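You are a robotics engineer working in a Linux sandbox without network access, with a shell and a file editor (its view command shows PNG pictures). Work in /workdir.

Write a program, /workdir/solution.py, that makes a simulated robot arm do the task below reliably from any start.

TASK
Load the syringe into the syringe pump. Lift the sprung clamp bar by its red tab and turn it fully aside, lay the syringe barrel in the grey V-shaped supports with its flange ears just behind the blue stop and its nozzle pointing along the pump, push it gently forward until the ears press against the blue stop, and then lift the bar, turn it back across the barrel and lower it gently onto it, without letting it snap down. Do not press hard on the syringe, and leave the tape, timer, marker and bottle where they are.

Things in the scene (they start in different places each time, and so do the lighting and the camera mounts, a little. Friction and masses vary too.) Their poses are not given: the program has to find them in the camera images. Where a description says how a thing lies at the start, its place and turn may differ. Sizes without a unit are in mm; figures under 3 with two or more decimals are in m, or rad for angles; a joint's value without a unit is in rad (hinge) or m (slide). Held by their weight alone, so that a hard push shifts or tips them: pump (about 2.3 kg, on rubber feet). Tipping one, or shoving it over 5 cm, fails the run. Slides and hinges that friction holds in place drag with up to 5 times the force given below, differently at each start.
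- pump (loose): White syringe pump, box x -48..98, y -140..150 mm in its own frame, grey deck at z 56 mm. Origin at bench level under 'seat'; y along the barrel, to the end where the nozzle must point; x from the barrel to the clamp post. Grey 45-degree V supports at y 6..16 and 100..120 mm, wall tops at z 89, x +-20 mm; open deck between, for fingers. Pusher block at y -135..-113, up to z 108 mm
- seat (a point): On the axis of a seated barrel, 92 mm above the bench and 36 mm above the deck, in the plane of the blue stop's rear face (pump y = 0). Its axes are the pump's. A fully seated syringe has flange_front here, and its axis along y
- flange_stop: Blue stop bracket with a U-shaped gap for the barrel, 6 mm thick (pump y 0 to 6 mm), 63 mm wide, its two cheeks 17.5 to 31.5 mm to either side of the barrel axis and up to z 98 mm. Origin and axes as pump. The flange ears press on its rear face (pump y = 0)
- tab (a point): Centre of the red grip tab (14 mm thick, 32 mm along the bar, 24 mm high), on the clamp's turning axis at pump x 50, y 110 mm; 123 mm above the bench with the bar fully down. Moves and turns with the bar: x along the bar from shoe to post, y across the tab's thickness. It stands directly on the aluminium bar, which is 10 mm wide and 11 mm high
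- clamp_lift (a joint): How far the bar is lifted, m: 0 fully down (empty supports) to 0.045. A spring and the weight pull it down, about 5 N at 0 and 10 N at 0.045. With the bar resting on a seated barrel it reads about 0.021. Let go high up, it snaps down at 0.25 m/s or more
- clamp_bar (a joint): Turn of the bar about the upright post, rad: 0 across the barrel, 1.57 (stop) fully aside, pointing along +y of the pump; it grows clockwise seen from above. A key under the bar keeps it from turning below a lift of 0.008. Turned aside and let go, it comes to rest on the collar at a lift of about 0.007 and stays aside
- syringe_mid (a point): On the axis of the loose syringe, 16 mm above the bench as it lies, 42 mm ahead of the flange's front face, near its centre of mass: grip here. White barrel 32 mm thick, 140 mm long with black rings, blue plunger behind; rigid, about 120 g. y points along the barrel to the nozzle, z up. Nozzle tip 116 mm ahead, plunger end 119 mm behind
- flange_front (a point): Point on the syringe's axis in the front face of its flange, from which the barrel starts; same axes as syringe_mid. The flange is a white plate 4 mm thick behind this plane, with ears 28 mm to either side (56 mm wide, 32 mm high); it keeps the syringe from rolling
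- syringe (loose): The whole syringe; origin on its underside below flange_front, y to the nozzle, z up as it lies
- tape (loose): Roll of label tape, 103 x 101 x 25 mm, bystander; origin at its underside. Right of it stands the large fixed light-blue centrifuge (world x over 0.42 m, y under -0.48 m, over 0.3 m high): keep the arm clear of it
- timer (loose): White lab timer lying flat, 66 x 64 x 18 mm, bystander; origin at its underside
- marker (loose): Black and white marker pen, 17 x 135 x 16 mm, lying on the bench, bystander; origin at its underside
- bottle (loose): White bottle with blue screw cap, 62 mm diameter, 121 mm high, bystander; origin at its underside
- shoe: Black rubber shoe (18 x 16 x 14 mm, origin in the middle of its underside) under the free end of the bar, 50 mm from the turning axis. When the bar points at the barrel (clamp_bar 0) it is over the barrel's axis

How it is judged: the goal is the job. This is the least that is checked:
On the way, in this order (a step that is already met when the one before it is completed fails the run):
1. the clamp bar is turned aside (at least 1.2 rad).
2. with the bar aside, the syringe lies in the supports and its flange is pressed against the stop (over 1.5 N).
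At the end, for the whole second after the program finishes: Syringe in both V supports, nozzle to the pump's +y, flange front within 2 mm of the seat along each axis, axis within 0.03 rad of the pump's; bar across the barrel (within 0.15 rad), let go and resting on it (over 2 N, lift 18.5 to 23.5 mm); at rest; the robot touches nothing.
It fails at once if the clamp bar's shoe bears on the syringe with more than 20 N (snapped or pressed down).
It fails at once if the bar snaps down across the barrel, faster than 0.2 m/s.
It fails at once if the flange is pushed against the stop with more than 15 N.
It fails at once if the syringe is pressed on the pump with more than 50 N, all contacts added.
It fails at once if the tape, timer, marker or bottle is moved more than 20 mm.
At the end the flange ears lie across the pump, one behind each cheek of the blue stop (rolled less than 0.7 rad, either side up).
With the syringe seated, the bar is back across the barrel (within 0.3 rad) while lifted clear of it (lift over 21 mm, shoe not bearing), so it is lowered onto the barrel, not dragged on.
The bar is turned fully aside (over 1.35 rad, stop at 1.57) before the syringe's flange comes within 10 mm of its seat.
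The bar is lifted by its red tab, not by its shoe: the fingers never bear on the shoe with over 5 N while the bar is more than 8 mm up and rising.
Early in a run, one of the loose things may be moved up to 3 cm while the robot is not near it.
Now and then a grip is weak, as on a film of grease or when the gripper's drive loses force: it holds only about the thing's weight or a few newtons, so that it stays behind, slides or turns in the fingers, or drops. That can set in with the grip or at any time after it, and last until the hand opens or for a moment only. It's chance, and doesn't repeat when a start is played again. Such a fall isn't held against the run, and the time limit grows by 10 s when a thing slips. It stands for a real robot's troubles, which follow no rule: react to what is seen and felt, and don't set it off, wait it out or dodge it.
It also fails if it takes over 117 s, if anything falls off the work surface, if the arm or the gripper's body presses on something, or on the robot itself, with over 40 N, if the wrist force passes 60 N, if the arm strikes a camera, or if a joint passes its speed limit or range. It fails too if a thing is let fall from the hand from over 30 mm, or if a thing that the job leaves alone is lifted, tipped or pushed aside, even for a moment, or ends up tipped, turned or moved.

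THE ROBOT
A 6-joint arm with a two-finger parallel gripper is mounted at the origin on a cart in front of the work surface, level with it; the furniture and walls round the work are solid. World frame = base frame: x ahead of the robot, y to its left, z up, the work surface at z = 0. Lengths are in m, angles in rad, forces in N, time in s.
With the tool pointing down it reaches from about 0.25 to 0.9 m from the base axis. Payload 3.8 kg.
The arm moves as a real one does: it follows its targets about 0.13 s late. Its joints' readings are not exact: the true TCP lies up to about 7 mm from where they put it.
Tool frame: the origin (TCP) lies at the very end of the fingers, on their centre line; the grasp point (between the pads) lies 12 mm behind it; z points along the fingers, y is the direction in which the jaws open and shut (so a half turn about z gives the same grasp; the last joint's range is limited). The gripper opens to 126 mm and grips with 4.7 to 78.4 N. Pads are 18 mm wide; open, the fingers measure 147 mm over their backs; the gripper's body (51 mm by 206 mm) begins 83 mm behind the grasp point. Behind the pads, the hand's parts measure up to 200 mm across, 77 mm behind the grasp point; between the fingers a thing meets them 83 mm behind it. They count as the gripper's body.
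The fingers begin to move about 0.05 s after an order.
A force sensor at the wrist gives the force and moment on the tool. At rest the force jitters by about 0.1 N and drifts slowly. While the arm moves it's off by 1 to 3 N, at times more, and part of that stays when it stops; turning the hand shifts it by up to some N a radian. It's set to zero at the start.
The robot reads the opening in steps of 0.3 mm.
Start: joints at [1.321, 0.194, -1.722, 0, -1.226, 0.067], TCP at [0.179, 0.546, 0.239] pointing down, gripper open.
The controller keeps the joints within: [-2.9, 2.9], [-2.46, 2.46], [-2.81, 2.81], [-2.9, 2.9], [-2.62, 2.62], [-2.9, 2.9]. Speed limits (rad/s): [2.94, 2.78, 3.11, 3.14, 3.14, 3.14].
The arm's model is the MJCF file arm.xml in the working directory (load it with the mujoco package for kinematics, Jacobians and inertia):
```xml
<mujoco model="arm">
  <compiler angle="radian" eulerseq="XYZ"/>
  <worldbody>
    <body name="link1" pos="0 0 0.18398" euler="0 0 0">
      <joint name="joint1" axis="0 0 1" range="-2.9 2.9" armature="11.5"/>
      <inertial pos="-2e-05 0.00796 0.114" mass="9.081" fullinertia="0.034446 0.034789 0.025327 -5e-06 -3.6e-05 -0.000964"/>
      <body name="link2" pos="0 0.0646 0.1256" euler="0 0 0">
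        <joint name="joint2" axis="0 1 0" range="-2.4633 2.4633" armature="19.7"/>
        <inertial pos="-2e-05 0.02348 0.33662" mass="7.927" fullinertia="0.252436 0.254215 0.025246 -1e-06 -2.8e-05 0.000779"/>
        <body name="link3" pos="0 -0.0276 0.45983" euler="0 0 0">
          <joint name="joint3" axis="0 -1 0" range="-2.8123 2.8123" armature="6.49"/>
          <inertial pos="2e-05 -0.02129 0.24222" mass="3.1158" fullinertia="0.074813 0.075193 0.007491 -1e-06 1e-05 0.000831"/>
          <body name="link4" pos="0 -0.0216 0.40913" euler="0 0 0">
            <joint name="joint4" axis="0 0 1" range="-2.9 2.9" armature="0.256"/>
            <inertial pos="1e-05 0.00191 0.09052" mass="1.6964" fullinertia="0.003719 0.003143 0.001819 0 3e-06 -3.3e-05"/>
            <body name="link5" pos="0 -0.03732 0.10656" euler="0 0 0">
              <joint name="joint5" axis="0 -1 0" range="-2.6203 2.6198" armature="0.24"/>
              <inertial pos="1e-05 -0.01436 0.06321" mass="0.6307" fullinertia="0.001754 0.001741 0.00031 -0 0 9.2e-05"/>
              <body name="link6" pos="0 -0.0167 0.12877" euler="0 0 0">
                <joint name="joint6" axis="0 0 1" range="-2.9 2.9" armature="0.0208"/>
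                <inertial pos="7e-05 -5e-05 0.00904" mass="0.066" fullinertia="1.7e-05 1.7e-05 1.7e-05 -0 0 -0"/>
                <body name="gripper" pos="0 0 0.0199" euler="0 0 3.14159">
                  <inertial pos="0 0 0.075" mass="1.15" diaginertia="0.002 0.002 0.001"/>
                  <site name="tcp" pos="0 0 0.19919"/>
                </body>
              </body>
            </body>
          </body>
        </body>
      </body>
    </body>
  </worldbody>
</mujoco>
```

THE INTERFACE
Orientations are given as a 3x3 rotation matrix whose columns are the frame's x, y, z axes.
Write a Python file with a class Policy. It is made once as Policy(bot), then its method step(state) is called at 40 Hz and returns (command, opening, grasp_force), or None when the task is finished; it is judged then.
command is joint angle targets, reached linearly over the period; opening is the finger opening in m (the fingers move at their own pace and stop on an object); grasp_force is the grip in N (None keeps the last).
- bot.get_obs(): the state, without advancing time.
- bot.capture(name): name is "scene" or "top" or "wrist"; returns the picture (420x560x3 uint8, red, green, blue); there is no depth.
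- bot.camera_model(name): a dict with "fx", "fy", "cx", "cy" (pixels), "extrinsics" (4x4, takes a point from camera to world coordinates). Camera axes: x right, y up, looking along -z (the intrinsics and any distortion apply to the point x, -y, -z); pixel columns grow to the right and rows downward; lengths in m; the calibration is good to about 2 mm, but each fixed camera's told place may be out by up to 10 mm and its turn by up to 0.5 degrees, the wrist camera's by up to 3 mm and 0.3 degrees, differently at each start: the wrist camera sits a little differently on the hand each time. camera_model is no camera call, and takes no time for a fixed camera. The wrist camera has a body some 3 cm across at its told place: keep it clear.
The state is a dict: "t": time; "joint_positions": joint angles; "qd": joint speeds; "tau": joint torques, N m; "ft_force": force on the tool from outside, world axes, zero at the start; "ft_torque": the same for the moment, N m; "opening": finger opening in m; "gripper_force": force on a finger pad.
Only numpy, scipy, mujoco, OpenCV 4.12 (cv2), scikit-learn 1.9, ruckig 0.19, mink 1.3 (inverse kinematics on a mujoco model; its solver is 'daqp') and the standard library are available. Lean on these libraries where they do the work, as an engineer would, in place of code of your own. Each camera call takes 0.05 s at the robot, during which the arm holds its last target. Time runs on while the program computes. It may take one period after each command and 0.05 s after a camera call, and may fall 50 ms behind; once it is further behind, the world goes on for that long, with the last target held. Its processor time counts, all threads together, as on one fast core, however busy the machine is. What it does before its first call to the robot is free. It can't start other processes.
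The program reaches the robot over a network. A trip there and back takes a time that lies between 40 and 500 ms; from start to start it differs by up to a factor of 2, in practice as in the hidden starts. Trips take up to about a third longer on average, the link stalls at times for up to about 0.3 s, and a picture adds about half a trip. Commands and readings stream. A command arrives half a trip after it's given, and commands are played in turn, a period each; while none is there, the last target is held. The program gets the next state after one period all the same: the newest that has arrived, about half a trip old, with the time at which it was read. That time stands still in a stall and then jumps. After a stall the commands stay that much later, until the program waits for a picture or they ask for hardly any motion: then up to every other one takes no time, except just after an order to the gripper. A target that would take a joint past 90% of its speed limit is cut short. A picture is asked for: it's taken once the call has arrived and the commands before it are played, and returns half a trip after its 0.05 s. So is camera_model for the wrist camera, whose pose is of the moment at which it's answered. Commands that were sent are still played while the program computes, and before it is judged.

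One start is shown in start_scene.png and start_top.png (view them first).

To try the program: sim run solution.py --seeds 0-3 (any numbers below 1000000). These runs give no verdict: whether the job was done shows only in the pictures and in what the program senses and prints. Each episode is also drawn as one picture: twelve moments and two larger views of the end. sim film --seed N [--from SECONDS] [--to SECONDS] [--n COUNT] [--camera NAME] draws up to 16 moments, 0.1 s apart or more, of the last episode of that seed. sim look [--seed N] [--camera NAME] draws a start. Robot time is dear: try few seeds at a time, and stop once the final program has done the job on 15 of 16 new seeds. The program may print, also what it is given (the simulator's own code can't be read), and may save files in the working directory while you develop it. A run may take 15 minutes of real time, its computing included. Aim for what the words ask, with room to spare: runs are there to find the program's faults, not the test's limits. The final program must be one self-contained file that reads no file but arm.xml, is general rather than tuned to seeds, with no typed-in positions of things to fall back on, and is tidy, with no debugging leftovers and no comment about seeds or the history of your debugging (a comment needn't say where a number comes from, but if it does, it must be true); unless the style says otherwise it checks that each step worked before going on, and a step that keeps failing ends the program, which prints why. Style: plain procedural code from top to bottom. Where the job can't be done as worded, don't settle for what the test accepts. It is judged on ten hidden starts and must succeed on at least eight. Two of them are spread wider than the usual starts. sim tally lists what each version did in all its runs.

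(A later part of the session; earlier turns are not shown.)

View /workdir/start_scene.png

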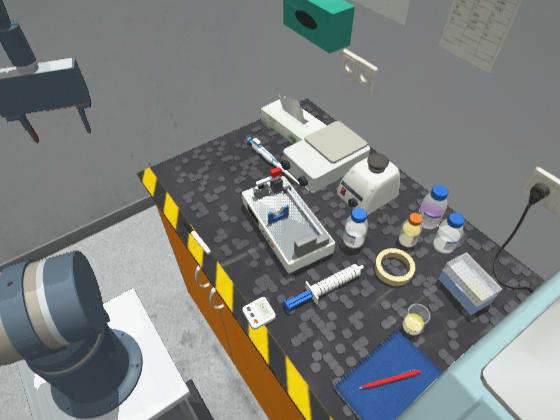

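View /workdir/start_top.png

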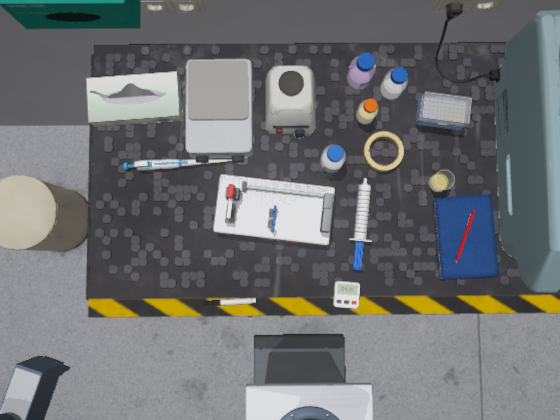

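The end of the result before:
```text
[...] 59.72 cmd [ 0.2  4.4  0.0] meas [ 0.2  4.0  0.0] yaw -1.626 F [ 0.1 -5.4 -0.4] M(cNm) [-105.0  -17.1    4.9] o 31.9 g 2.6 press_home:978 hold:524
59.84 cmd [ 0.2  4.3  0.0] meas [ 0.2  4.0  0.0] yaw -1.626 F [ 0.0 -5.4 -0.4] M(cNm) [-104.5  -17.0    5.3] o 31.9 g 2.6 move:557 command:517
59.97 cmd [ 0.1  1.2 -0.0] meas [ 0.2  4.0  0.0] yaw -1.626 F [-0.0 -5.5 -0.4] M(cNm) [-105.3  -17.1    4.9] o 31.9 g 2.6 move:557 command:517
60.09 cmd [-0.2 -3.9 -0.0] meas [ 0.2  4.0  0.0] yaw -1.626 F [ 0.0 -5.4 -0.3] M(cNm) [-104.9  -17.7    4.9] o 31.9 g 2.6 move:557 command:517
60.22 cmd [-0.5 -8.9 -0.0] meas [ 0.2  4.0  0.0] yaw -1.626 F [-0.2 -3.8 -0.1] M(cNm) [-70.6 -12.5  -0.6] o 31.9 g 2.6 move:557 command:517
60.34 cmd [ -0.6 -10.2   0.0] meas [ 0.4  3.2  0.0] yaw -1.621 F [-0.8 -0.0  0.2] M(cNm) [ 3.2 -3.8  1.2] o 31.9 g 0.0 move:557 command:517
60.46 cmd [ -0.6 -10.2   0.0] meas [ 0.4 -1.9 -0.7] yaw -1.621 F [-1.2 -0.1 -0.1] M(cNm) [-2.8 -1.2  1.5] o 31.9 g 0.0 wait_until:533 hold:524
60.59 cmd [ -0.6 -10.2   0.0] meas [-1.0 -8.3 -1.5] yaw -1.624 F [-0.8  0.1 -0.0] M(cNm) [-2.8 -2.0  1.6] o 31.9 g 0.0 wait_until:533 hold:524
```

```bash
cd /workdir && md5sum solution.py && wc -l solution.py && sim run solution.py --seeds 122-126 2>&1 | tail -60
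```

```bash
cd /workdir && cat dev/ends.py && sed -n 1,520p solution.py
```

```bash
cd /workdir && sed -n 520,1100p solution.py
```

```text
5dc49772efb70d039a864ec910f74918  solution.py
1037 solution.py
seed 122: ran (84.68 s, 1.13 s of it while the program computed)
  peaks (forces smoothed over 0.04 s; joint_speed as a share of its limit): {'wrist_N': 11.6, 'joint_speed': 0.66}
  printed:
      3.0 s  find pump: done
     20.9 s  open bar: done
     31.0 s  load syringe: the syringe slipped out of the fingers
     53.4 s  load syringe: done
     65.8 s  press home: done
     83.1 s  close bar: done
    The syringe is loaded and clamped.
seed 123: stopped at 5.25 s: the force at the wrist passed 60 N (5.25 s, 0.1 s of it while the program computed)
  peaks (forces smoothed over 0.04 s; joint_speed as a share of its limit): {'wrist_N': 60.38, 'joint_speed': 0.34}
  printed:
      2.7 s  find pump: done
seed 124: ran (72.16 s, 1.15 s of it while the program computed)
  peaks (forces smoothed over 0.04 s; joint_speed as a share of its limit): {'wrist_N': 11.57, 'joint_speed': 0.63}
  printed:
      2.8 s  find pump: done
     18.6 s  open bar: done
     42.0 s  load syringe: done
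     54.8 s  press home: done
     70.7 s  close bar: done
    The syringe is loaded and clamped.
seed 125: ran (71.99 s, 1.07 s of it while the program computed)
  peaks (forces smoothed over 0.04 s; joint_speed as a share of its limit): {'wrist_N': 11.2, 'joint_speed': 0.63}
  printed:
      2.7 s  find pump: done
     18.0 s  open bar: done
     42.8 s  load syringe: done
     54.7 s  press home: done
     70.5 s  close bar: done
    The syringe is loaded and clamped.
seed 126: ran (69.4 s, 1.0 s of it while the program computed)
  peaks (forces smoothed over 0.04 s; joint_speed as a share of its limit): {'wrist_N': 11.2, 'joint_speed': 0.66}
  printed:
      2.7 s  find pump: done
     18.1 s  open bar: done
     41.1 s  load syringe: done
     53.1 s  press home: done
     68.0 s  close bar: done
    The syringe is loaded and clamped.
seed 122 drawn, picture: /workdir/pics/film_57_122.png
seed 123 drawn, picture: /workdir/pics/film_57_123.png
seed 124 drawn, picture: /workdir/pics/film_57_124.png
seed 125 drawn, picture: /workdir/pics/film_57_125.png
seed 126 drawn, picture: /workdir/pics/film_57_126.png
5 run
```

```text
import sys,cv2,numpy as np
T=[]
for f in sys.argv[1:]:
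    im=cv2.imread(f); t=im[675:1125,0:1200].copy(); t=np.hstack([t[50:330,30:530],cv2.resize(t[:,600:],(373,280),interpolation=cv2.INTER_AREA)]); cv2.putText(t,f[-7:-4],(5,25),0,.8,(0,255,255),2); T.append(t)
if len(T)%2: T.append(T[0]*0)
cv2.imwrite('m.png',np.vstack([np.hstack(T[i:i+2]) for i in range(0,len(T),2)]))
"""Load a syringe into a syringe pump; job() at the bottom lists the steps.

The top camera finds things roughly and the wrist camera measures them. Laying the syringe, pressing it home and
lowering the bar each end in a creep, until the wrist force shows the contact. Whatever moves the robot is a
generator: each `yield` hands over one command and gets the newest state back.

Lengths are in m, angles in rad, forces in N; shapes are written in mm. A pose is (x, y, z, yaw, pitch, roll), and
a frame is its 4x4 transform. The pump's pose has two more entries: the bar's lift and its turn.
"""
from itertools import product
from types import SimpleNamespace

import cv2
import mink
import mujoco
import numpy as np
from numpy.linalg import inv, norm
from ruckig import InputParameter, Ruckig, Synchronization, Trajectory
from scipy.optimize import least_squares
from scipy.spatial.transform import Rotation

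PERIOD = 0.025
UP = np.array([0.0, 0.0, 1.0])
TRAVEL_HEIGHT = 0.18                        # of the fingertips: a held syringe clears the bottle and the tab
WIDE_OPEN, OFF_BARREL, ROUND_BARREL, ROUND_TAB, BEHIND_EARS = 0.126, 0.054, 0.043, 0.036, 0.032     # finger openings
TAB_GRIP, CARRY_GRIP, LIGHT_GRIP = 30.0, 15.0, 4.7
ASIDE, ACROSS = np.pi / 2, 0.0              # turns of the bar
ON_COLLAR, ON_BARREL = 0.007, 0.021         # lifts at which the bar rests
TAB_DEPTH = 0.009                           # of the fingertips below the tab's centre
GIVE = 0.0003                               # m/s at which the hand gives way to each newton of sideways load
LEANS = 0, 0.08, -0.08, 0.16, -0.16, 0.24, -0.24    # of the hand about the barrel, in order of preference
CENTRIFUGE_SIDE = -0.48                     # world y that the arm must not pass
LAYING_GAP = 0.007                          # between ears and stop as the syringe is laid down
LOOSE_GAP, SEATED_GAP = 0.03, 0.0015        # the most that gap may be before and after the push
EDGE_INSET = 0.4                            # pixels by which a colour outline lies inside the silhouette


class StepFailed(Exception):
    """A step did not work; the message says why."""


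# ---------------------------------------------------------------- geometry

def frame(pose):
    """Pitch turns about the frame's x axis, roll about its y axis."""
    matrix = np.eye(4)
    matrix[:3, :3] = Rotation.from_euler("ZXY", pose[3:6]).as_matrix()
    matrix[:3, 3] = pose[:3]
    return matrix


def pose_of(matrix):
    return np.r_[matrix[:3, 3], Rotation.from_matrix(matrix[:3, :3]).as_euler("ZXY")]


def place(x=0.0, y=0.0, z=0.0, yaw=0.0, pitch=0.0, roll=0.0):
    return frame([x, y, z, yaw, pitch, roll])


def raised(matrix, height):
    return place(z=height) @ matrix


def at_travel_height(matrix):
    return raised(matrix, TRAVEL_HEIGHT - matrix[2, 3])


def apply(matrix, points):
    return np.asarray(points) @ matrix[:3, :3].T + matrix[:3, 3]


def wrap(angle):
    return (angle + np.pi) % (2 * np.pi) - np.pi


def in_workspace(points):
    """Which points are ahead of the robot, within its reach, and short of the centrifuge."""
    x, y = points[:, 0], points[:, 1]
    return (x > 0.22) & (np.hypot(x, y) < 0.9) & (y > CENTRIFUGE_SIDE + 0.02)


def grid(xs, ys, zs):
    """Points at all combinations of the coordinates; two values of each make a box's corners."""
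    return np.array(list(product(xs, ys, zs))) / 1000


def cylinder(radius, ys):
    turn = np.linspace(0, 2 * np.pi, 20, endpoint=False)
    return np.array([(radius * np.cos(a), y, radius * np.sin(a)) for a in turn for y in ys]) / 1000


def rounded_box(half_sizes, radius):
    bulge = np.array([d for d in product((0, 0.6, 1), repeat=3) if max(d) == 1])
    corner = np.array(half_sizes) - radius + radius * bulge / norm(bulge, axis=1, keepdims=True)
    return np.vstack([corner * signs for signs in product((-1, 1), repeat=3)]) / 1000


# A shape is a list of convex parts. In the pump's frame:
STOP = [grid((-31.5, -17.5), (0, 6), (56, 98)), grid((17.5, 31.5), (0, 6), (56, 98)),
        grid((-31.5, 31.5), (0, 6), (56, 71.5))]
REAR_SUPPORT = [grid((-22, 22), (6, 16), (56, 89))]
TALL_PUMP_PARTS = np.vstack([grid(range(-30, 91, 10), (-135, -124, -113), (108,)), grid((43, 57), (94, 126), (142,))])
SEAT = place(z=0.092)
# In the tab's frame:
TAB = [rounded_box((16, 7, 12), 3.2)]
# In the syringe's frame, whose origin is flange_front:
RIBS = [grid((-10.4, 10.4), (-75, -4), (-2.4, 2.4)), grid((-2.4, 2.4), (-75, -4), (-10.4, 10.4))]
THUMB_REST = [cylinder(14, (-77, -72.5))]
FLANGE = [grid((-28, 28), (-4, 0), (-16, 16))]
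BARREL = [cylinder(16, (0, 140))]
BARREL_RADIUS = 0.016
FIRST_RING, RING_PITCH, RING_COUNT = 0.018, 0.0105, 11
RING_TOPS = grid((-4, -2, 0, 2, 4), 1000 * (FIRST_RING + RING_PITCH * np.arange(RING_COUNT)), (15.8,))
# The hand's frame is the tool's turned over: z up from the fingertips, x to the wrist camera, y along the jaws.
TOOL_IN_HAND = place(pitch=np.pi)
HAND_BODY = [grid((-25.5, 25.5), (-103, 103), (95, 140))]


def pad_shape(opening):
    gap = opening * 500
    return [grid((-8, 8), (side * gap, side * (gap + 2.6)), (2.2, 51)) for side in (-1, 1)]


def finger_shape(opening):
    gap = opening * 500
    return [np.vstack([grid((-9, 9), (side * gap, side * (gap + 7)), (0,)),
                       grid((-11, 11), (side * gap, side * (gap + 18)), (60,))]) for side in (-1, 1)]


def tab_frame(pump):
    return frame(pump) @ place(0.050, 0.110, 0.123 + pump[6], -pump[7])


# ---------------------------------------------------------------- pictures

def project(view, points):
    local = (points - view.camera[:3, 3]) @ view.camera[:3, :3]
    return view.centre + view.focal * local[..., :2] / local[..., 2:] * (-1, 1)


def rays(view, pixels):
    flat = (pixels - view.centre) / view.focal * (1, -1)
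    return np.c_[flat, -np.ones(len(flat))] @ view.camera[:3, :3].T


def back_project(view, pixels, height):
    direction, eye = rays(view, pixels), view.camera[:3, 3]
    return eye + direction * (height - eye[2]) / direction[:, 2:]


def pixels_per_metre(view, height):
    return view.focal[0] / (view.camera[2, 3] - height)


def sample(image, pixels):
    """Values of an image at an (n, m, 2) array of pixels; 0 outside it."""
    return cv2.remap(np.asarray(image, np.float32), pixels.astype(np.float32), None, cv2.INTER_LINEAR)


def morph(image, operation, size):
    return cv2.morphologyEx(image.astype(np.uint8), operation, np.ones((size, size), np.uint8))


def white_balanced(image):
    smooth = cv2.GaussianBlur(image.astype(np.float32), (0, 0), 0.6)
    colours = smooth[::3, ::3].reshape(-1, 3)
    level = colours.mean(axis=1)
    greys = colours[np.ptp(colours, axis=1) < 0.25 * level]
    tint = np.median(greys[np.argsort(greys.sum(axis=1))[-len(greys) // 5:]], axis=0)
    return smooth * tint.mean() / tint


def outline(mask, chroma):
    """Sub-pixel points round a colour mask, where the chroma falls fastest."""
    mask = morph(mask, cv2.MORPH_OPEN, 3)
    contours = [c[:, 0] for c in cv2.findContours(mask, cv2.RETR_LIST, cv2.CHAIN_APPROX_NONE)[0] if len(c) > 16]
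    if not contours:
        return np.zeros((0, 2))
    pixels = np.vstack(contours)
    down, right = np.gradient(cv2.GaussianBlur(mask.astype(np.float32), (0, 0), 1.5))
    outward = -np.dstack([right, down])[pixels[:, 1], pixels[:, 0]]
    outward /= norm(outward, axis=1, keepdims=True) + 1e-9
    steps = np.arange(-2.5, 3.1, 0.5)
    profile = sample(chroma, pixels[:, None] + steps[:, None] * outward[:, None])
    fall = np.maximum(-np.diff(profile), 0) ** 2 + 1e-9
    return pixels + outward * (fall @ (steps[1:] - 0.25) / fall.sum(axis=1))[:, None]


def make_view(image, lens, camera, hand=None, opening=None):
    """A picture's camera, with the colour masks, outlines and thin dark lines found in it.

    Colours are told apart by differences between channels, which survive shadow and glare better than ratios.
    """
    r, g, b = white_balanced(image).transpose(2, 0, 1)
    reddish = (r - g > 7 + 0.07 * g) & (g - b < 4 + 0.3 * (r - g))
    blue = (b - r > 16 + 0.06 * r) & (b - g > 0.3 * (b - r))
    grey = image.mean(axis=2)
    surround = morph(grey, cv2.MORPH_CLOSE, 5)
    lined = (grey < 0.8 * surround) & (surround > 85)
    return SimpleNamespace(
        camera=camera, focal=np.array([lens["fx"], lens["fy"]]), centre=np.array([lens["cx"], lens["cy"]]),
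        hand=hand, opening=opening, red=reddish & (r - g > 48), blue=blue, grey=grey,
        white=np.clip((np.min([r, g, b], axis=0) - 75) / 60, 0, 1),
        red_outline=outline(reddish, r - g), blue_outline=outline(blue, b - r),
        lines=np.argwhere(lined)[:, ::-1], unlined=morph(~lined, cv2.MORPH_ERODE, 5))


def silhouette_distance(view, pixels, where, shape):
    """Distance in pixels from the silhouette of a shape in the frame `where`; negative inside."""
    distances = []
    for part in shape:
        corners = project(view, apply(where, part))
        hull = corners[cv2.convexHull(corners.astype(np.float32), returnPoints=False)[:, 0]]
        edges = np.roll(hull, -1, axis=0) - hull
        normals = edges[:, ::-1] * (1, -1) / norm(edges, axis=1, keepdims=True)
        distances.append((pixels @ normals.T - (hull * normals).sum(axis=1)).max(axis=1))
    return np.min(distances, axis=0)


def clear_of(view, pixels, where, shape):
    return pixels[silhouette_distance(view, pixels, where, shape) > 2]


def clear_of_hand(view, pixels):
    if view.hand is None:
        return pixels
    return clear_of(view, pixels, view.hand, finger_shape(view.opening) + HAND_BODY)


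def search(view, seeds, anchor, probes):
    """Coarse search for a level thing, at any yaw, whose point `anchor` lies on one of the seed pixels.

    The z of the anchor and of the probes is a height in the world. Each probe is (image, points, weight) and scores
    the image's mean at those points. Returns the best score and its pose.
    """
    best = -np.inf, None
    spots = back_project(view, clear_of_hand(view, np.argwhere(seeds)[:, ::-1]), anchor[2])
    spots = spots[in_workspace(spots)]
    if not len(spots):
        return best
    spots = spots[np.unique(np.round(spots / 0.004), axis=0, return_index=True)[1]]
    probes = [(image.astype(np.float32), points, weight) for image, points, weight in probes]
    for yaw in np.radians(np.arange(-180, 180, 4)):
        turn = place(yaw=yaw)
        origins = spots - apply(turn, anchor)
        scores = sum(weight * sample(image, project(view, origins[:, None] + apply(turn, points))).mean(axis=1)
                     for image, points, weight in probes)
        if scores.max() > best[0]:
            best = scores.max(), np.r_[origins[scores.argmax()], yaw, 0, 0]
    return best


def fit(start, spread, features, gates):
    """Adjust parameters so that pixels fall on a model, ignoring those further off than each gate in turn.

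    spread is how far each parameter may plausibly be from its start; 0 holds it. Each feature is a pair of pixels
    and a function distance(pixels, parameters). Returns the parameters and each feature's count of close pixels.
    """
    start, spread = np.array(start, float), np.array(spread, float)
    axes = np.diag(spread)[spread > 0]
    shift = np.zeros(len(axes))

    def within(gate):
        now = start + shift @ axes
        return [(pixels[np.abs(distance(pixels, now)) < gate], distance) for pixels, distance in features]

    def residuals(trial, near, gate):
        errors = np.concatenate([distance(pixels, start + trial @ axes) for pixels, distance in near])
        return np.r_[gate / 3 * np.arcsinh(errors * 3 / gate), 2 * trial]

    for gate in gates:
        shift = least_squares(residuals, shift, args=(within(gate), gate), ftol=1e-3, max_nfev=12).x
    return start + shift @ axes, [len(pixels) for pixels, _ in within(1.2)]


# ---------------------------------------------------------------- finding things in pictures

def calibrated_mount(view):
    """The wrist camera's frame on the hand, corrected by where it sees the open finger pads."""
    def distance(pixels, error):
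        return silhouette_distance(view, pixels, view.hand @ frame(error), pad_shape(view.opening))

    error, (count,) = fit(np.zeros(6), [0.005, 0.005, 0.005, 0.003, 0, 0], [(view.red_outline, distance)], (12, 4, 2))
    if count < 120:
        raise StepFailed("the wrist camera does not see the finger pads")
    return inv(view.hand @ frame(error)) @ view.camera


def search_pump(view):
    """Rough pose of the pump, from its red tab, blue stop and bright deck."""
    along = range(-130, 141, 30)
    score, pose = search(view, view.red, np.array([0.050, 0.110, 0.133]), [
        (view.red, grid((40, 50, 60), (106, 114), (133,)), 1.0),
        (morph(view.blue, cv2.MORPH_DILATE, 3), grid((-28, -21, 21, 28), (3,), (80, 97)), 1.0),
        (view.white, grid((-40, 90), along, (56,)), 2.0),
        (view.white, grid((-62, 112), along, (56,)), -1.0)])
    if score < 1.8:
        raise StepFailed("the pump is not to be seen")
    return pose


def fit_pump(view, guess, spread, syringe=None):
    """The pump and its bar, fitted to the outlines of the tab and the stop, and the number of pixels that bear it out.

    Gives None and 0 if they are not near the guess.
    """
    def tab_distance(pixels, pump):
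        return silhouette_distance(view, pixels, tab_frame(pump), TAB) + EDGE_INSET

    def stop_distance(pixels, pump):
        return silhouette_distance(view, pixels, frame(pump), STOP) + EDGE_INSET

    red, blue = clear_of_hand(view, view.red_outline), clear_of_hand(view, view.blue_outline)
    if syringe is not None:
        blue = clear_of(view, blue, frame(syringe), THUMB_REST + RIBS + FLANGE + BARREL)
    for _ in range(4):
        behind_support = apply(inv(frame(guess)), view.camera[:3, 3])[1] > 0.006
        stop = clear_of(view, blue, frame(guess), REAR_SUPPORT) if behind_support else blue
        pump, (on_tab, on_stop) = fit(guess, spread, [(red, tab_distance), (stop, stop_distance)], (14, 5, 2))
        if norm(pump[:2] - guess[:2]) < 0.003:
            # The tab looks the same after a half turn, so the fit can end where the bar cannot be.
            possible = -0.004 < pump[6] < 0.03 and ACROSS - 0.1 < pump[7] < ASIDE + 0.1
            return (pump, on_tab + on_stop) if possible and on_tab > 70 and on_stop > 25 else (None, 0)
        guess = np.r_[pump[:2], guess[2], pump[3:6], guess[6:]]
    return None, 0


def measure_pump(view, expected, syringe=None):
    """The pump where it is expected or, if it was shifted or its bar turned, wherever it is in the view."""
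    spread = 0.01, 0.01, 0, 0.03, 0, 0, 0.004, 0.2      # its height is known by now
    pump, support = fit_pump(view, expected, spread, syringe)
    if pump is None or norm(tab_frame(pump)[:2, 3] - tab_frame(expected)[:2, 3]) > 0.004:
        rough = search_pump(view) + [0, 0, expected[2], 0, 0, 0]
        bars = (0, ACROSS), (ON_BARREL, ACROSS), (ON_COLLAR, ASIDE / 2), (ON_COLLAR, ASIDE)
        fits = [fit_pump(view, np.r_[rough, bar], spread, syringe) for bar in bars]
        pump, _ = max(fits + [(pump, support)], key=lambda found: found[1])
    if pump is None:
        raise StepFailed("the pump's tab and stop cannot be made out")
    return pump


def tab_shift(view, expected, spread, syringe=None):
    """How far the tab lies from the frame where it is expected; None unless that accounts for the red round there."""
    def distance(pixels, shift):
        return silhouette_distance(view, pixels, expected @ place(*shift), TAB) + EDGE_INSET

    red = clear_of_hand(view, view.red_outline)
    if syringe is not None:
        red = clear_of(view, red, syringe, FLANGE + BARREL)
    red = red[distance(red, np.zeros(3)) < 50]
    shift, (count,) = fit(np.zeros(3), spread, [(red, distance)], (25, 12, 5, 2))
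    return shift if count > max(22, 0.8 * len(red)) else None


def tab_in_place(view, pump, syringe=None):
    shift = tab_shift(view, tab_frame(pump), (0.005, 0.005, 0.003), syringe)
    return shift is not None and norm(shift[:2]) < 0.004


def search_syringe(view, height):
    """Rough pose of a syringe lying at a height, from its blue plunger and white barrel; None if there is none."""
    z = (1000 * height,)
    too_wide = morph(view.blue, cv2.MORPH_OPEN, int(0.04 * pixels_per_metre(view, height)))
    score, pose = search(view, morph(view.blue, cv2.MORPH_ERODE, 3) > too_wide, np.array([0, -0.040, height]), [
        (view.blue, grid((-5, 5), range(-72, -7, 8), z), 2.0),
        (view.blue, np.vstack([grid((-20, 20), range(-60, -7, 13), z), grid((-5, 5), (-86, 4), z)]), -1.5),
        (view.white, grid((-9, 0, 9), range(5, 136, 13), z), 1.0),
        (view.white, grid((-26, 26), range(15, 136, 20), z), -0.4)])
    return pose + [0, 0, height, 0, 0, 0] if score > 1.5 else None


def ring_distance(view, pixels, syringe):
    """Distance in pixels from the nearest of the barrel's black rings."""
    to_syringe = inv(frame(syringe))
    eye, direction = apply(to_syringe, view.camera[:3, 3]), rays(view, pixels) @ to_syringe[:3, :3].T
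    across = direction[:, ::2]
    rate = norm(across, axis=1)
    nearest = -across @ eye[::2] / rate ** 2
    miss = norm(eye[::2] + nearest[:, None] * across, axis=1)
    depth = nearest - np.sqrt(np.maximum(BARREL_RADIUS ** 2 - miss ** 2, 0)) / rate
    along = eye[1] + depth * direction[:, 1] - FIRST_RING
    along -= np.clip(np.round(along / RING_PITCH), 0, RING_COUNT - 1) * RING_PITCH
    return np.copysign(np.hypot(along, np.maximum(miss - BARREL_RADIUS, 0)), along) * view.focal[0] / depth


def fit_syringe(view, guess, rough=False):
    """The syringe, fitted to its plunger's outline and its rings, and the number of pixels that bear it out.

    Gives None and 0 if they are not near the guess. A rough guess is first improved on the plunger alone.
    """
    blue, lines = clear_of_hand(view, view.blue_outline), clear_of_hand(view, view.lines)
    flange_in_front = apply(inv(frame(guess)), view.camera[:3, 3])[1] > -0.002

    def plunger_distance(pixels, syringe):
        distance = silhouette_distance(view, pixels, frame(syringe), RIBS + THUMB_REST)
        if flange_in_front:
            distance = np.maximum(distance, -silhouette_distance(view, pixels, frame(syringe), FLANGE))
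        return distance + EDGE_INSET

    def support(syringe):
        """The pixels that agree with a pose, less a penalty for rings that should be seen there but are not."""
        agreeing = sum(np.sum(np.abs(distance(pixels, syringe)) < 1.5) for pixels, distance in (plunger, rings))
        tops = clear_of_hand(view, project(view, apply(frame(syringe), RING_TOPS)))
        return agreeing - (12 * sample(view.unlined, tops[None]).sum() if len(tops) else 0)

    plunger = blue, plunger_distance
    rings = lines, lambda pixels, syringe: ring_distance(view, pixels, syringe)
    spread = np.array([0.01, 0.01, 0.01, 0.1, 0.1, 0])
    if rough:       # from several starts, because one edge of the thumb rest is easily taken for the other
        starts = [pose_of(frame(guess) @ place(y=shift)) for shift in (0, -0.005, 0.005)]
        guess, _ = max((fit(start, spread * [1, 1, 0.2, 1, 0.1, 0], [plunger], (10, 4)) for start in starts),
                       key=lambda fitted: fitted[1])
    syringe, _ = fit(guess, spread, [plunger, rings], (6, 3))
    # The rings look alike, so the fit may have locked on a ring or two off.
    syringe = max((pose_of(frame(syringe) @ place(y=n * RING_PITCH)) for n in (0, -1, 1, -2, 2)), key=support)
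    syringe, (_, on_rings) = fit(syringe, spread, [plunger, rings], (3, 2))
    if abs(syringe[4]) < 0.05:      # one picture cannot tell this from level; the rings then give the height best
        syringe[4] = spread[4] = 0
        ribs = clear_of(view, blue, frame(syringe), THUMB_REST + FLANGE), plunger_distance
        syringe, (_, on_rings) = fit(syringe, spread, [ribs, rings], (4, 2))
    on_barrel = np.sum(silhouette_distance(view, lines, frame(syringe), [cylinder(15, (12, 129))]) < 0)
    return (syringe, support(syringe)) if on_rings > max(150, 0.62 * on_barrel) else (None, 0)


def lies_on_bench(syringe, bench):
    return abs(syringe[2] - bench - BARREL_RADIUS) < 0.007 and syringe[4] == 0


def stands_on_ear(syringe, bench):
    """Whether the syringe rests on the bench on its nose and on one ear, as it can after a fall."""
    return abs(syringe[2] - bench - 0.028) < 0.006 and abs(syringe[4] + 0.09) < 0.03


def measure_syringe(view, bench):
    """The syringe anywhere in the view: flat on the bench, or else higher up, tilted or facing the other way."""
    for height in (BARREL_RADIUS, 0.045, 0.075, 0.1):
        rough = search_syringe(view, bench + height)
        if rough is None:
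            continue
        fits = []
        for pitch, yaw in product((0, 0.25, -0.25), (0, np.pi)):
            guess = frame(rough) @ place(y=-0.04, yaw=yaw, pitch=pitch) @ place(y=0.04)
            syringe, support = fit_syringe(view, pose_of(guess), rough=True)
            if syringe is None:
                continue
            if lies_on_bench(syringe, bench):
                return syringe
            fits.append((syringe, support))
        if fits:
            return max(fits, key=lambda found: found[1])[0]
    return None


def cluttered(view, syringe, along):
    """Whether anything much brighter than the bench lies where the fingers go to grip the barrel."""
    spots = apply(frame(syringe), grid((-32, -25, 25, 32), 1000 * along + np.arange(-10, 11, 4), (0,)))
    bench = np.median(view.grey[:len(view.grey) * 2 // 3])      # the hand fills the rest of the picture
    return np.mean(sample(view.grey, project(view, spots)[None]) > 1.55 * bench) > 0.05


def bottle_tops(view):
    """Points round the top of every bottle, found by its round blue cap."""
    _, _, boxes, centres = cv2.connectedComponentsWithStats(morph(view.blue, cv2.MORPH_OPEN, 7))
    sizes = boxes[:, 2:4] / pixels_per_metre(view, 0.121)
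    filled = boxes[:, 4] / (boxes[:, 2] * boxes[:, 3])
    caps = centres[(sizes.min(axis=1) > 0.028) & (sizes.max(axis=1) < 0.055) & (filled > 0.65)]
    rim = cylinder(35, (0,))[:, [0, 2, 1]]
    return (back_project(view, caps, 0.121)[:, None] + rim).reshape(-1, 3)


# ---------------------------------------------------------------- arm and gripper

def connect(bot):
    model = mujoco.MjModel.from_xml_path("arm.xml")
    robot = SimpleNamespace(bot=bot, arm=mink.Configuration(model), limits=[mink.ConfigurationLimit(model)],
                            task=mink.FrameTask("tcp", "site", position_cost=1.0, orientation_cost=0.5),
                            opening=WIDE_OPEN, grip=CARRY_GRIP)
    robot.lens = bot.camera_model("wrist")
    robot.state = bot.get_obs()
    robot.joints = np.array(robot.state["joint_positions"])
    robot.park = hand_frame(robot)
    robot.target = pose_of(robot.park)
    robot.mount = inv(robot.park) @ robot.lens["extrinsics"]
    return robot


def hand_frame(robot):
    """Where the joint readings put the hand."""
    robot.arm.update(robot.state["joint_positions"])
    return robot.arm.get_transform_frame_to_world("tcp", "site").as_matrix() @ TOOL_IN_HAND


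def arm_yaw(hand):
    """The first joint's angle for a hand that points down; the links put it 39 mm to the right of the arm's plane."""
    x, y = hand[:2, 3]
    return np.arctan2(y, x) + np.arcsin(0.039 / np.hypot(x, y))


def wrist_turn(hand):
    """The hand's yaw counted from the arm's own, which is about what the last joint has to turn."""
    return wrap(pose_of(hand)[3] - arm_yaw(hand))


def wrist_can_turn_to(hand):
    return abs(wrist_turn(hand)) < 2.6


def command(robot, target):
    """Aim the hand at a pose for one period."""
    robot.target = np.array(target)
    robot.arm.update(robot.joints)
    robot.task.set_target(mink.SE3.from_matrix(frame(target) @ TOOL_IN_HAND))
    for _ in range(2):
        step = mink.solve_ik(robot.arm, [robot.task], 1.0, "daqp", damping=1e-9, limits=robot.limits)
        robot.arm.integrate_inplace(step, 1.0)
    robot.joints = robot.arm.q.copy()
    robot.state = yield robot.joints, robot.opening, robot.grip


def hold(robot, seconds):
```

```text
def hold(robot, seconds):
    """Stay put. Returns the mean wrist force meanwhile."""
    forces = []
    for _ in range(round(seconds / PERIOD)):
        robot.state = yield robot.joints, robot.opening, robot.grip
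        forces.append(robot.state["ft_force"])
    return np.mean(forces, axis=0)


def wait_until(robot, condition, timeout):
    for _ in range(round(timeout / PERIOD)):
        if condition():
            return
        yield from hold(robot, PERIOD)


def settle(robot):
    """Wait until the readings show that the arm has arrived. Returns the wrist force at rest."""
    def arrived():
        return np.abs(robot.state["joint_positions"] - robot.joints).max() < 0.005 and norm(robot.state["qd"]) < 0.02

    yield from wait_until(robot, arrived, 1.5)
    return (yield from hold(robot, 0.2))


def move(robot, goal, speed=0.4, spin=1.6, stop=None):
    """Move the hand in a straight line to a frame. Returns True if the condition `stop` cut the move short."""
    end = pose_of(goal)
    end[3] = arm_yaw(goal) + wrist_turn(goal)       # the way round that keeps the last joint within its range
    plan, path = InputParameter(6), Trajectory(6)
    plan.current_position, plan.target_position = list(robot.target), list(end)
    plan.max_velocity = [speed] * 3 + [spin] * 3
    plan.max_acceleration = [1.0] * 3 + [4.0] * 3
    plan.max_jerk = [8.0] * 3 + [30.0] * 3
    plan.synchronization = Synchronization.Phase
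    Ruckig(6).calculate(plan, path)
    for time in np.arange(PERIOD, path.duration + PERIOD, PERIOD):
        yield from command(robot, path.at_time(min(time, path.duration))[0])
        if stop and stop():
            return True
    return False


def descend(robot, goal, height, speed=0.018):
    """Come down slowly on a frame from a height above it, backing off if the hand meets anything."""
    def blocked():
        return robot.state["ft_force"][2] - free[2] > 5

    free = yield from hold(robot, 0.1)
    yield from move(robot, raised(goal, height + 0.015))
    yield from move(robot, raised(goal, height), speed=0.06)
    if not (yield from move(robot, goal, speed, stop=blocked)):
        yield from wait_until(robot, lambda: blocked() or hand_frame(robot)[2, 3] < goal[2, 3] + 0.002, 1.2)
    if blocked():
        yield from move(robot, raised(goal, height + 0.015))
        raise StepFailed("the hand met something on its way down")


def creep(robot, direction, speed, reach, free, force):
    """Creep at most `reach` along a direction, until it is resisted by `force` more than the reading `free`.

    The creep pauses while the readings stall, so that it never runs far ahead of what has been felt.
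    """
    resistance, travelled, read_at = 0.0, 0.0, None
    while resistance < force and travelled < reach:
        step = speed * PERIOD if robot.state["t"] != read_at else 0.0
        travelled, read_at = travelled + step, robot.state["t"]
        yield from command(robot, robot.target + np.r_[step * direction, 0, 0, 0])
        resistance += 0.5 * ((free - robot.state["ft_force"]) @ direction - resistance)


def open_fingers(robot, opening):
    robot.opening, robot.grip = opening, CARRY_GRIP
    yield from wait_until(robot, lambda: robot.state["opening"] > opening - 0.002, 2.0)


def close_fingers(robot, grip, width):
    """Grip a thing of a known width; let go again if it is not held as it should be."""
    robot.opening, robot.grip = 0.0, grip
    yield from wait_until(robot, lambda: robot.state["gripper_force"] > 0.8 * grip, 1.5)
    yield from hold(robot, 0.1)
    opening, force = robot.state["opening"], robot.state["gripper_force"]
    if abs(opening - width) > 0.003 or force < 0.5 * grip:
        yield from open_fingers(robot, max(width, opening) + 0.01)
        raise StepFailed(f"the fingers closed to {opening * 1000:.0f} mm with {force:.0f} N, "
                         f"not to {width * 1000:.0f} mm with {grip:.0f} N")


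def rise(robot):
    """Go straight up to the travel height."""
    if robot.target[2] < TRAVEL_HEIGHT:
        yield from move(robot, at_travel_height(frame(robot.target)))


def wrist_view(robot, rest=0.55):
    yield from hold(robot, rest)
    image = robot.bot.capture("wrist")
    robot.state = robot.bot.get_obs()
    hand = hand_frame(robot)
    return make_view(image, robot.lens, hand @ robot.mount, hand, robot.state["opening"])


def top_view(robot):
    lens = robot.bot.camera_model("top")
    return make_view(robot.bot.capture("top"), lens, np.array(lens["extrinsics"]))


# ---------------------------------------------------------------- the pump and its bar

def look_at_pump(robot, pump):
    """A wrist view of the stop and the tab, with the hand already turned as the tab is."""
    aside = pump[7] > ASIDE / 2
    spot = place(0, 0.075, yaw=-ASIDE) if aside else place(-0.01, -0.015)
    yield from rise(robot)
    robot.opening = WIDE_OPEN
    yield from move(robot, at_travel_height(frame(pump) @ spot))
    return (yield from wrist_view(robot))


def inspect(robot, scene, with_syringe):
    """Measure the pump, its bar and, once that should be in it, the syringe."""
    view = yield from look_at_pump(robot, scene.pump)
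    syringe = None
    if with_syringe:
        syringe = None if scene.syringe is None else fit_syringe(view, scene.syringe)[0]
        scene.syringe = syringe = measure_syringe(view, scene.pump[2]) if syringe is None else syringe
    scene.pump, scene.doubt_pump = measure_pump(view, scene.pump, syringe), False


def find_pump(robot, scene):
    yield from move(robot, robot.park)
    rough = search_pump(top_view(robot))
    view = yield from look_at_pump(robot, np.r_[rough, 0, ACROSS])
    robot.mount = calibrated_mount(view)
    view.camera = view.hand @ robot.mount
    scene.pump, _ = fit_pump(view, np.r_[search_pump(view), 0, ACROSS], (0.01, 0.01, 0.003, 0.03, 0, 0, 0, 0.02))
    if scene.pump is None:
        raise StepFailed("the pump's tab and stop cannot be made out")


def rest_lift(scene, turn):
    """The highest lift at which the bar can come to rest at a turn."""
    if scene.pressed and turn < 1.05:
        return ON_BARREL
    return ON_COLLAR if turn > 0.1 else 0.0


def hand_on_tab(pump, lift, turn):
    return tab_frame(np.r_[pump[:6], lift, turn]) @ place(z=-TAB_DEPTH)


def grip_tab(robot, scene):
    """Take hold of the tab, after a last look from just above it. Returns the wrist force from before the grip."""
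    grasp = hand_on_tab(scene.pump, *scene.pump[6:])
    robot.opening = ROUND_TAB
    try:
        yield from move(robot, raised(grasp, 0.036))
        if not tab_in_place((yield from wrist_view(robot, 0.3)), scene.pump):
            raise StepFailed("the tab is no longer where it was seen")
        yield from descend(robot, grasp, 0.005)
        free = yield from settle(robot)
        yield from close_fingers(robot, TAB_GRIP, 0.014)
    except StepFailed:
        yield from inspect(robot, scene, scene.pressed)
        raise
    return free


def lower_bar(robot, just_above, free):
    """Lower the held bar to the hand frame `just_above` its rest, then creep on until the rest takes its load.

    The grip is light for the creep, so the tab would slide in the fingers before the shoe could be pressed down hard.
    """
    yield from move(robot, just_above, speed=0.045)
    # A sideways load holds the arm well short of its target, and it would lunge once that eased. So give way to it.
    for _ in range(round(4.0 / PERIOD)):
        if hand_frame(robot)[2, 3] < just_above[2, 3] + 0.001:
            break
        sideways = (robot.state["ft_force"] - free)[:2]
        yield from command(robot, robot.target + np.r_[GIVE * PERIOD * sideways, 0, 0, 0, 0])
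    robot.grip = LIGHT_GRIP
    hanging = yield from hold(robot, 0.2)
    if free[2] - hanging[2] > 4:
        yield from creep(robot, -UP, 0.0013, 0.02, hanging, 3.0)


def swing_bar(robot, scene, turn):
    """Lift the bar by its tab, turn it, lower it on to its rest, and look at it. Returns whether the grip held."""
    def load():
        return free[2] - robot.state["ft_force"][2]

    def jammed():
        return abs(robot.state["ft_torque"][2]) > 0.8

    def tab_height(view):
        shift = tab_shift(view, view.hand @ place(z=TAB_DEPTH), (0.001, 0.002, 0.01))
        return None if shift is None else shift[2]

    def slip():
        """How far the tab has slid down in the fingers; infinite if the bar no longer hangs from them."""
        height = tab_height((yield from wrist_view(robot)))
        if robot.state["opening"] < 0.012 or load() < 4:
            return np.inf
        return 0.0 if height is None or gripped_at is None else max(gripped_at - height, 0.0)

    free = yield from grip_tab(robot, scene)
    gripped_at = tab_height((yield from wrist_view(robot, PERIOD)))
    # Lifts are counted from where the hand has taken hold; the bar's rests are known better than a picture tells them.
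    pump = scene.pump.copy()
    lift = min(rest_lift(scene, pump[7]), pump[6] + 0.003)
    pump[2] += hand_frame(robot)[2, 3] - hand_on_tab(pump, lift, 0)[2, 3]

    # The bar is carried well above its rest, because the joints' friction may swallow half of that height.
    carry_lift = max(rest_lift(scene, turn), lift) + 0.017
    yield from move(robot, hand_on_tab(pump, carry_lift, pump[7]), speed=0.04)
    slipped = yield from slip()
    cut_short = True
    while cut_short and slipped < 0.005 and not jammed():
        cut_short = yield from move(robot, hand_on_tab(pump, carry_lift, turn), spin=0.8,
                                    stop=lambda: load() < 3 or jammed())
        slipped = yield from slip()

    reached = wrap(pump[3] - robot.target[3])
    if slipped < np.inf:
        just_above = min(carry_lift, rest_lift(scene, reached) + slipped + 0.0025)
        yield from lower_bar(robot, hand_on_tab(pump, just_above, reached), free)
    yield from open_fingers(robot, ROUND_TAB)
    scene.pump[6:] = rest_lift(scene, reached), reached
    yield from inspect(robot, scene, scene.pressed)
    return slipped < 0.005


def bar_is_aside(scene):
    return scene.pump[7] > ASIDE - 0.08


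def open_bar(robot, scene):
    held = yield from swing_bar(robot, scene, ASIDE)
    if not bar_is_aside(scene):
        raise StepFailed(f"the bar is turned only {scene.pump[7]:.2f} rad" + ("" if held else ": its tab slipped"))


# ---------------------------------------------------------------- the syringe

def seat_offset(scene):
    """The syringe's pose in the seat's frame."""
    return pose_of(inv(frame(scene.pump) @ SEAT) @ frame(scene.syringe))


def in_supports(scene, gap):
    """Whether the syringe lies in both supports with its ears at most `gap` behind the stop."""
    if scene.syringe is None:
        return False
    x, y, z, yaw, pitch, _ = seat_offset(scene)
    return abs(x) < 0.003 and -gap < y < 0.002 and abs(z) < 0.004 and abs(yaw) < 0.03 and abs(pitch) < 0.07


def grasp_frame(syringe, along, depth=0.0, lean=0.0):
    """The hand on the barrel: with its camera over the plunger if the wrist can turn so far, else over the nozzle."""
    axis = frame(syringe) @ place(y=along)
    side = -1 if wrist_can_turn_to(axis @ place(yaw=-np.pi / 2)) else 1
    return axis @ place(roll=lean) @ place(z=-depth, yaw=side * np.pi / 2)


def clearance(scene, hand):
    """The room, up to an ample 6 mm, that the hand's body and the wrist have from pump, bottles and centrifuge."""
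    obstacles = np.vstack([apply(frame(scene.pump), TALL_PUMP_PARTS), scene.bottles])
    x, y, z = apply(inv(hand), obstacles).T
    body = np.max([np.abs(x) - 0.026, np.abs(y) - 0.103, 0.093 - z], axis=0).min()
    wrist = apply(hand, [0, 0, 0.35])[1] - 0.08 - CENTRIFUGE_SIDE
    return min(body, wrist, 0.006)


def plan_grasp(scene, leans, room):
    """The grasp with the first of `leans` that keeps clear of things, and that lean.

    The lower finger reaches at most `room` below the barrel's axis.
    """
    grasps = [(grasp_frame(scene.syringe, scene.grip_spots[0], min(0.011, room - 0.03 * abs(lean)), lean), lean)
              for lean in leans]
    return max(grasps, key=lambda grasp: clearance(scene, grasp[0]))


def find_syringe(robot, scene):
    """Measure the syringe from right above it. Returns that view."""
    if scene.syringe is None:
        if scene.bench_spot is not None:    # it was dropped, and may lie under the arm
            yield from move(robot, robot.park)
        top = top_view(robot)
        scene.syringe, scene.bottles = search_syringe(top, BARREL_RADIUS), bottle_tops(top)
    robot.opening = WIDE_OPEN
    for _ in range(2):
        if scene.syringe is None:
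            break
        above = at_travel_height(grasp_frame(np.r_[scene.syringe[:4], 0, 0], 0.044))
        if not in_workspace(apply(above, HAND_BODY[0])).all():
            scene.syringe = None
            raise StepFailed("the syringe lies where the arm cannot safely reach it")
        yield from move(robot, above)
        view = yield from wrist_view(robot)
        scene.syringe = measure_syringe(view, scene.pump[2])
        if scene.syringe is not None and norm(apply(frame(scene.syringe), [0, 0.044, 0])[:2] - above[:2, 3]) < 0.05:
            break
    if scene.syringe is None:
        raise StepFailed("the syringe is not to be seen")
    return view


def holding_syringe(robot):
    return robot.opening == 0 and robot.state["opening"] > 0.027


def check_hold(robot, scene):
    """Look at the syringe in the hand and update where it sits there. Returns the view."""
    view = yield from wrist_view(robot)
    if not holding_syringe(robot):
        raise StepFailed("the syringe slipped out of the fingers")
    syringe, _ = fit_syringe(view, pose_of(view.hand @ scene.held))
    if syringe is None:
        raise StepFailed("the syringe has shifted in the fingers")
    before, scene.held = scene.held, inv(view.hand) @ frame(syringe)
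    shift = pose_of(inv(before) @ scene.held)
    if abs(shift[1]) > 0.006 or abs(shift[4]) > 0.1 or apply(scene.held, [0, 0.044, 0])[2] < 0.002:
        raise StepFailed("the syringe is sliding in the fingers")
    return view


def carry(robot, goal, speed=0.4):
    if (yield from move(robot, goal, speed, stop=lambda: not holding_syringe(robot))):
        raise StepFailed("the syringe slipped out of the fingers")


def set_down(robot, scene, goal):
    """Lower the syringe until it is felt to rest at the frame `goal`, and let go.

    The grip is light, so the barrel levels itself and would slide in the fingers before it could be pressed hard.
    """
    hanging = yield from settle(robot)
    robot.grip = LIGHT_GRIP
    yield from carry(robot, raised(goal @ inv(scene.held), 0.006), speed=0.03)
    force = yield from settle(robot)
    if force[2] - hanging[2] < 2.5:
        above_bench = robot.target[2] - scene.pump[2]
        yield from creep(robot, -UP, 0.003, min(0.012, above_bench - 0.002), force, 2.0)
    yield from open_fingers(robot, OFF_BARREL)
    scene.syringe = pose_of(goal)
    yield from rise(robot)


def put_back(robot, scene, rolls):
    """Return the held syringe to where it first lay, either way round, with the first of `rolls` that has room."""
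    to_hand = inv(scene.held)
    goals = [frame(scene.bench_spot) @ way_round @ place(z=0.016 * abs(roll), roll=roll)
             for roll in rolls for way_round in (place(), place(y=0.081, yaw=np.pi))]
    goal = max((goal for goal in goals if wrist_can_turn_to(goal @ to_hand)),
               key=lambda goal: clearance(scene, goal @ to_hand))
    yield from rise(robot)
    yield from carry(robot, at_travel_height(goal @ to_hand))
    yield from carry(robot, raised(goal @ to_hand, 0.02), speed=0.15)
    yield from set_down(robot, scene, goal)


def lay_in_supports(robot, scene):
    """Carry the held syringe over and lay it down, checking it high above the seat and again just above it."""
    goal = frame(scene.pump) @ SEAT @ place(y=-LAYING_GAP)
    over_plunger = scene.held[0, 3] > 0     # the camera then sees the tab only from a little further along
    lookout = goal @ place(-0.008, 0.035) if over_plunger else goal
    yield from carry(robot, at_travel_height(lookout @ inv(scene.held)))
    view = yield from check_hold(robot, scene)
    if not tab_in_place(view, scene.pump, view.hand @ scene.held):
        scene.doubt_pump = True
        raise StepFailed("the pump or its bar has moved")
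    yield from carry(robot, at_travel_height(goal @ inv(scene.held)))
    yield from carry(robot, raised(goal @ inv(scene.held), 0.025), speed=0.15)
    yield from check_hold(robot, scene)
    yield from set_down(robot, scene, goal)


def pick_up(robot, scene, view):
    """Grip the barrel. Returns the rolls with which it may be put back."""
    scene.grip_spots.sort(key=lambda along: cluttered(view, scene.syringe, along))
    strayed = norm(scene.syringe[:3] - scene.bench_spot[:3]) > 0.008
    wary = strayed or cluttered(view, scene.syringe, scene.grip_spots[0])
    if stands_on_ear(scene.syringe, scene.pump[2]):
        grasp, lean = plan_grasp(scene, (0.4, -0.4), 0.020)
        rolls = [-2 * lean]     # put back leaning the other way, it topples on to its flat side
    else:
        grasp, _ = plan_grasp(scene, LEANS, 0.013)
        rolls = LEANS
    robot.opening = ROUND_BARREL
    yield from move(robot, at_travel_height(grasp))
    try:
        yield from descend(robot, grasp, 0.024, 0.005 if wary else 0.018)
    except StepFailed:
        scene.grip_spots.append(scene.grip_spots.pop(0))
        raise
    yield from settle(robot)
    yield from close_fingers(robot, CARRY_GRIP, 2 * BARREL_RADIUS)
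    scene.held = inv(grasp) @ frame(scene.syringe)
    return rolls


def transfer(robot, scene, view):
    """Take the syringe to the supports. If that goes wrong while it is still held, put it back."""
    rolls = yield from pick_up(robot, scene, view)
    grasp = frame(robot.target)
    try:
        yield from carry(robot, raised(grasp, 0.025), speed=0.1)
        yield from check_hold(robot, scene)
        scene.syringe = None
        yield from carry(robot, at_travel_height(grasp), speed=0.25)
        if not scene.ears_level:
            raise StepFailed("the syringe may have rolled, so it is laid flat on the bench first")
        yield from lay_in_supports(robot, scene)
    except StepFailed:
        if holding_syringe(robot):
            yield from put_back(robot, scene, rolls)
        elif robot.target[2] > scene.pump[2] + 0.12:    # too long a fall to land as it was held
            scene.ears_level = False
        raise


def load_syringe(robot, scene):
    if scene.doubt_pump:
        yield from inspect(robot, scene, False)
    if not bar_is_aside(scene):
        yield from open_bar(robot, scene)
    view = yield from find_syringe(robot, scene)
    if scene.bench_spot is None:
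        scene.bench_spot = scene.syringe
    x, _, _, yaw, _, _ = seat_offset(scene)
    along_supports = abs(x) < 0.01 and abs(yaw) < 0.15
    scene.ears_level = lies_on_bench(scene.syringe, scene.pump[2]) or (scene.ears_level and along_supports)
    if not (scene.ears_level and in_supports(scene, LOOSE_GAP)):     # it may have slid from the fingers into them
        yield from transfer(robot, scene, view)
    yield from inspect(robot, scene, True)
    if not in_supports(scene, LOOSE_GAP):
        raise StepFailed("the syringe does not lie in the supports")


def press_home(robot, scene):
    """Push the ears against the stop with the open fingers, one on each side of the plunger."""
    def pusher(gap):
        return seat @ place(y=-gap - 0.013, z=-0.008, yaw=-np.pi / 2)   # the flange's thickness and half a finger

    if not in_supports(scene, LOOSE_GAP):
        yield from load_syringe(robot, scene)
    seat = frame(scene.pump) @ SEAT
    forward = seat[:3, 1]
    # The run-up takes up the joints' friction in the direction of the push before the creep begins.
    run_up = pusher(0.012 - seat_offset(scene)[1])
    robot.opening = BEHIND_EARS
    yield from move(robot, at_travel_height(run_up))
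    yield from descend(robot, run_up, 0.005)
    yield from move(robot, pusher(0.003), speed=0.015)
    free = yield from settle(robot)
    yield from creep(robot, forward, 0.0008, 0.010, free, 2.5)
    yield from hold(robot, 0.4)
    force = (free - (yield from hold(robot, 0.2))) @ forward
    yield from move(robot, pusher(0.015), speed=0.04)
    yield from settle(robot)
    scene.syringe = pose_of(seat)
    yield from inspect(robot, scene, True)
    if force < 2.5:
        raise StepFailed(f"the ears were pressed with only {force:.1f} N")
    if not in_supports(scene, SEATED_GAP):
        raise StepFailed("the ears do not lie against the stop")
    scene.pressed = True


def close_bar(robot, scene):
    if not in_supports(scene, SEATED_GAP):
        yield from open_bar(robot, scene)
        yield from press_home(robot, scene)
    held = yield from swing_bar(robot, scene, ACROSS)
    lift, turn = scene.pump[6:]
    if not held:
        raise StepFailed("the tab slipped in the fingers")
    if abs(turn - ACROSS) > 0.1 or abs(lift - ON_BARREL) > 0.004:
        raise StepFailed(f"the bar ended at a turn of {turn:.2f} rad and a lift of {lift * 1000:.0f} mm")
    if not in_supports(scene, SEATED_GAP):
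        raise StepFailed("the syringe has left its seat")


# ---------------------------------------------------------------- the job

def job(bot):
    robot = connect(bot)
    scene = SimpleNamespace(pump=None, syringe=None, bottles=None, bench_spot=None, held=None,
                            grip_spots=[0.044, 0.060, 0.076], ears_level=False, doubt_pump=False, pressed=False)
    for step, tries in ((find_pump, 3), (open_bar, 4), (load_syringe, 5), (press_home, 3), (close_bar, 4)):
        name = step.__name__.replace("_", " ")
        for _ in range(tries):
            try:
                yield from step(robot, scene)
                print(f"{robot.state['t']:5.1f} s  {name}: done")
                break
            except StepFailed as failure:
                print(f"{robot.state['t']:5.1f} s  {name}: {failure}")
                yield from rise(robot)
        else:
            print(f"Giving up: '{name}' failed {tries} times, for the reasons above.")
            return
    print("The syringe is loaded and clamped.")


class Policy:
    def __init__(self, bot):
        self.commands = job(bot)
        self.started = False

    def step(self, state):
        try:
            order = self.commands.send(state if self.started else None)
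        except StopIteration:
            return None
        self.started = True
        return order
```

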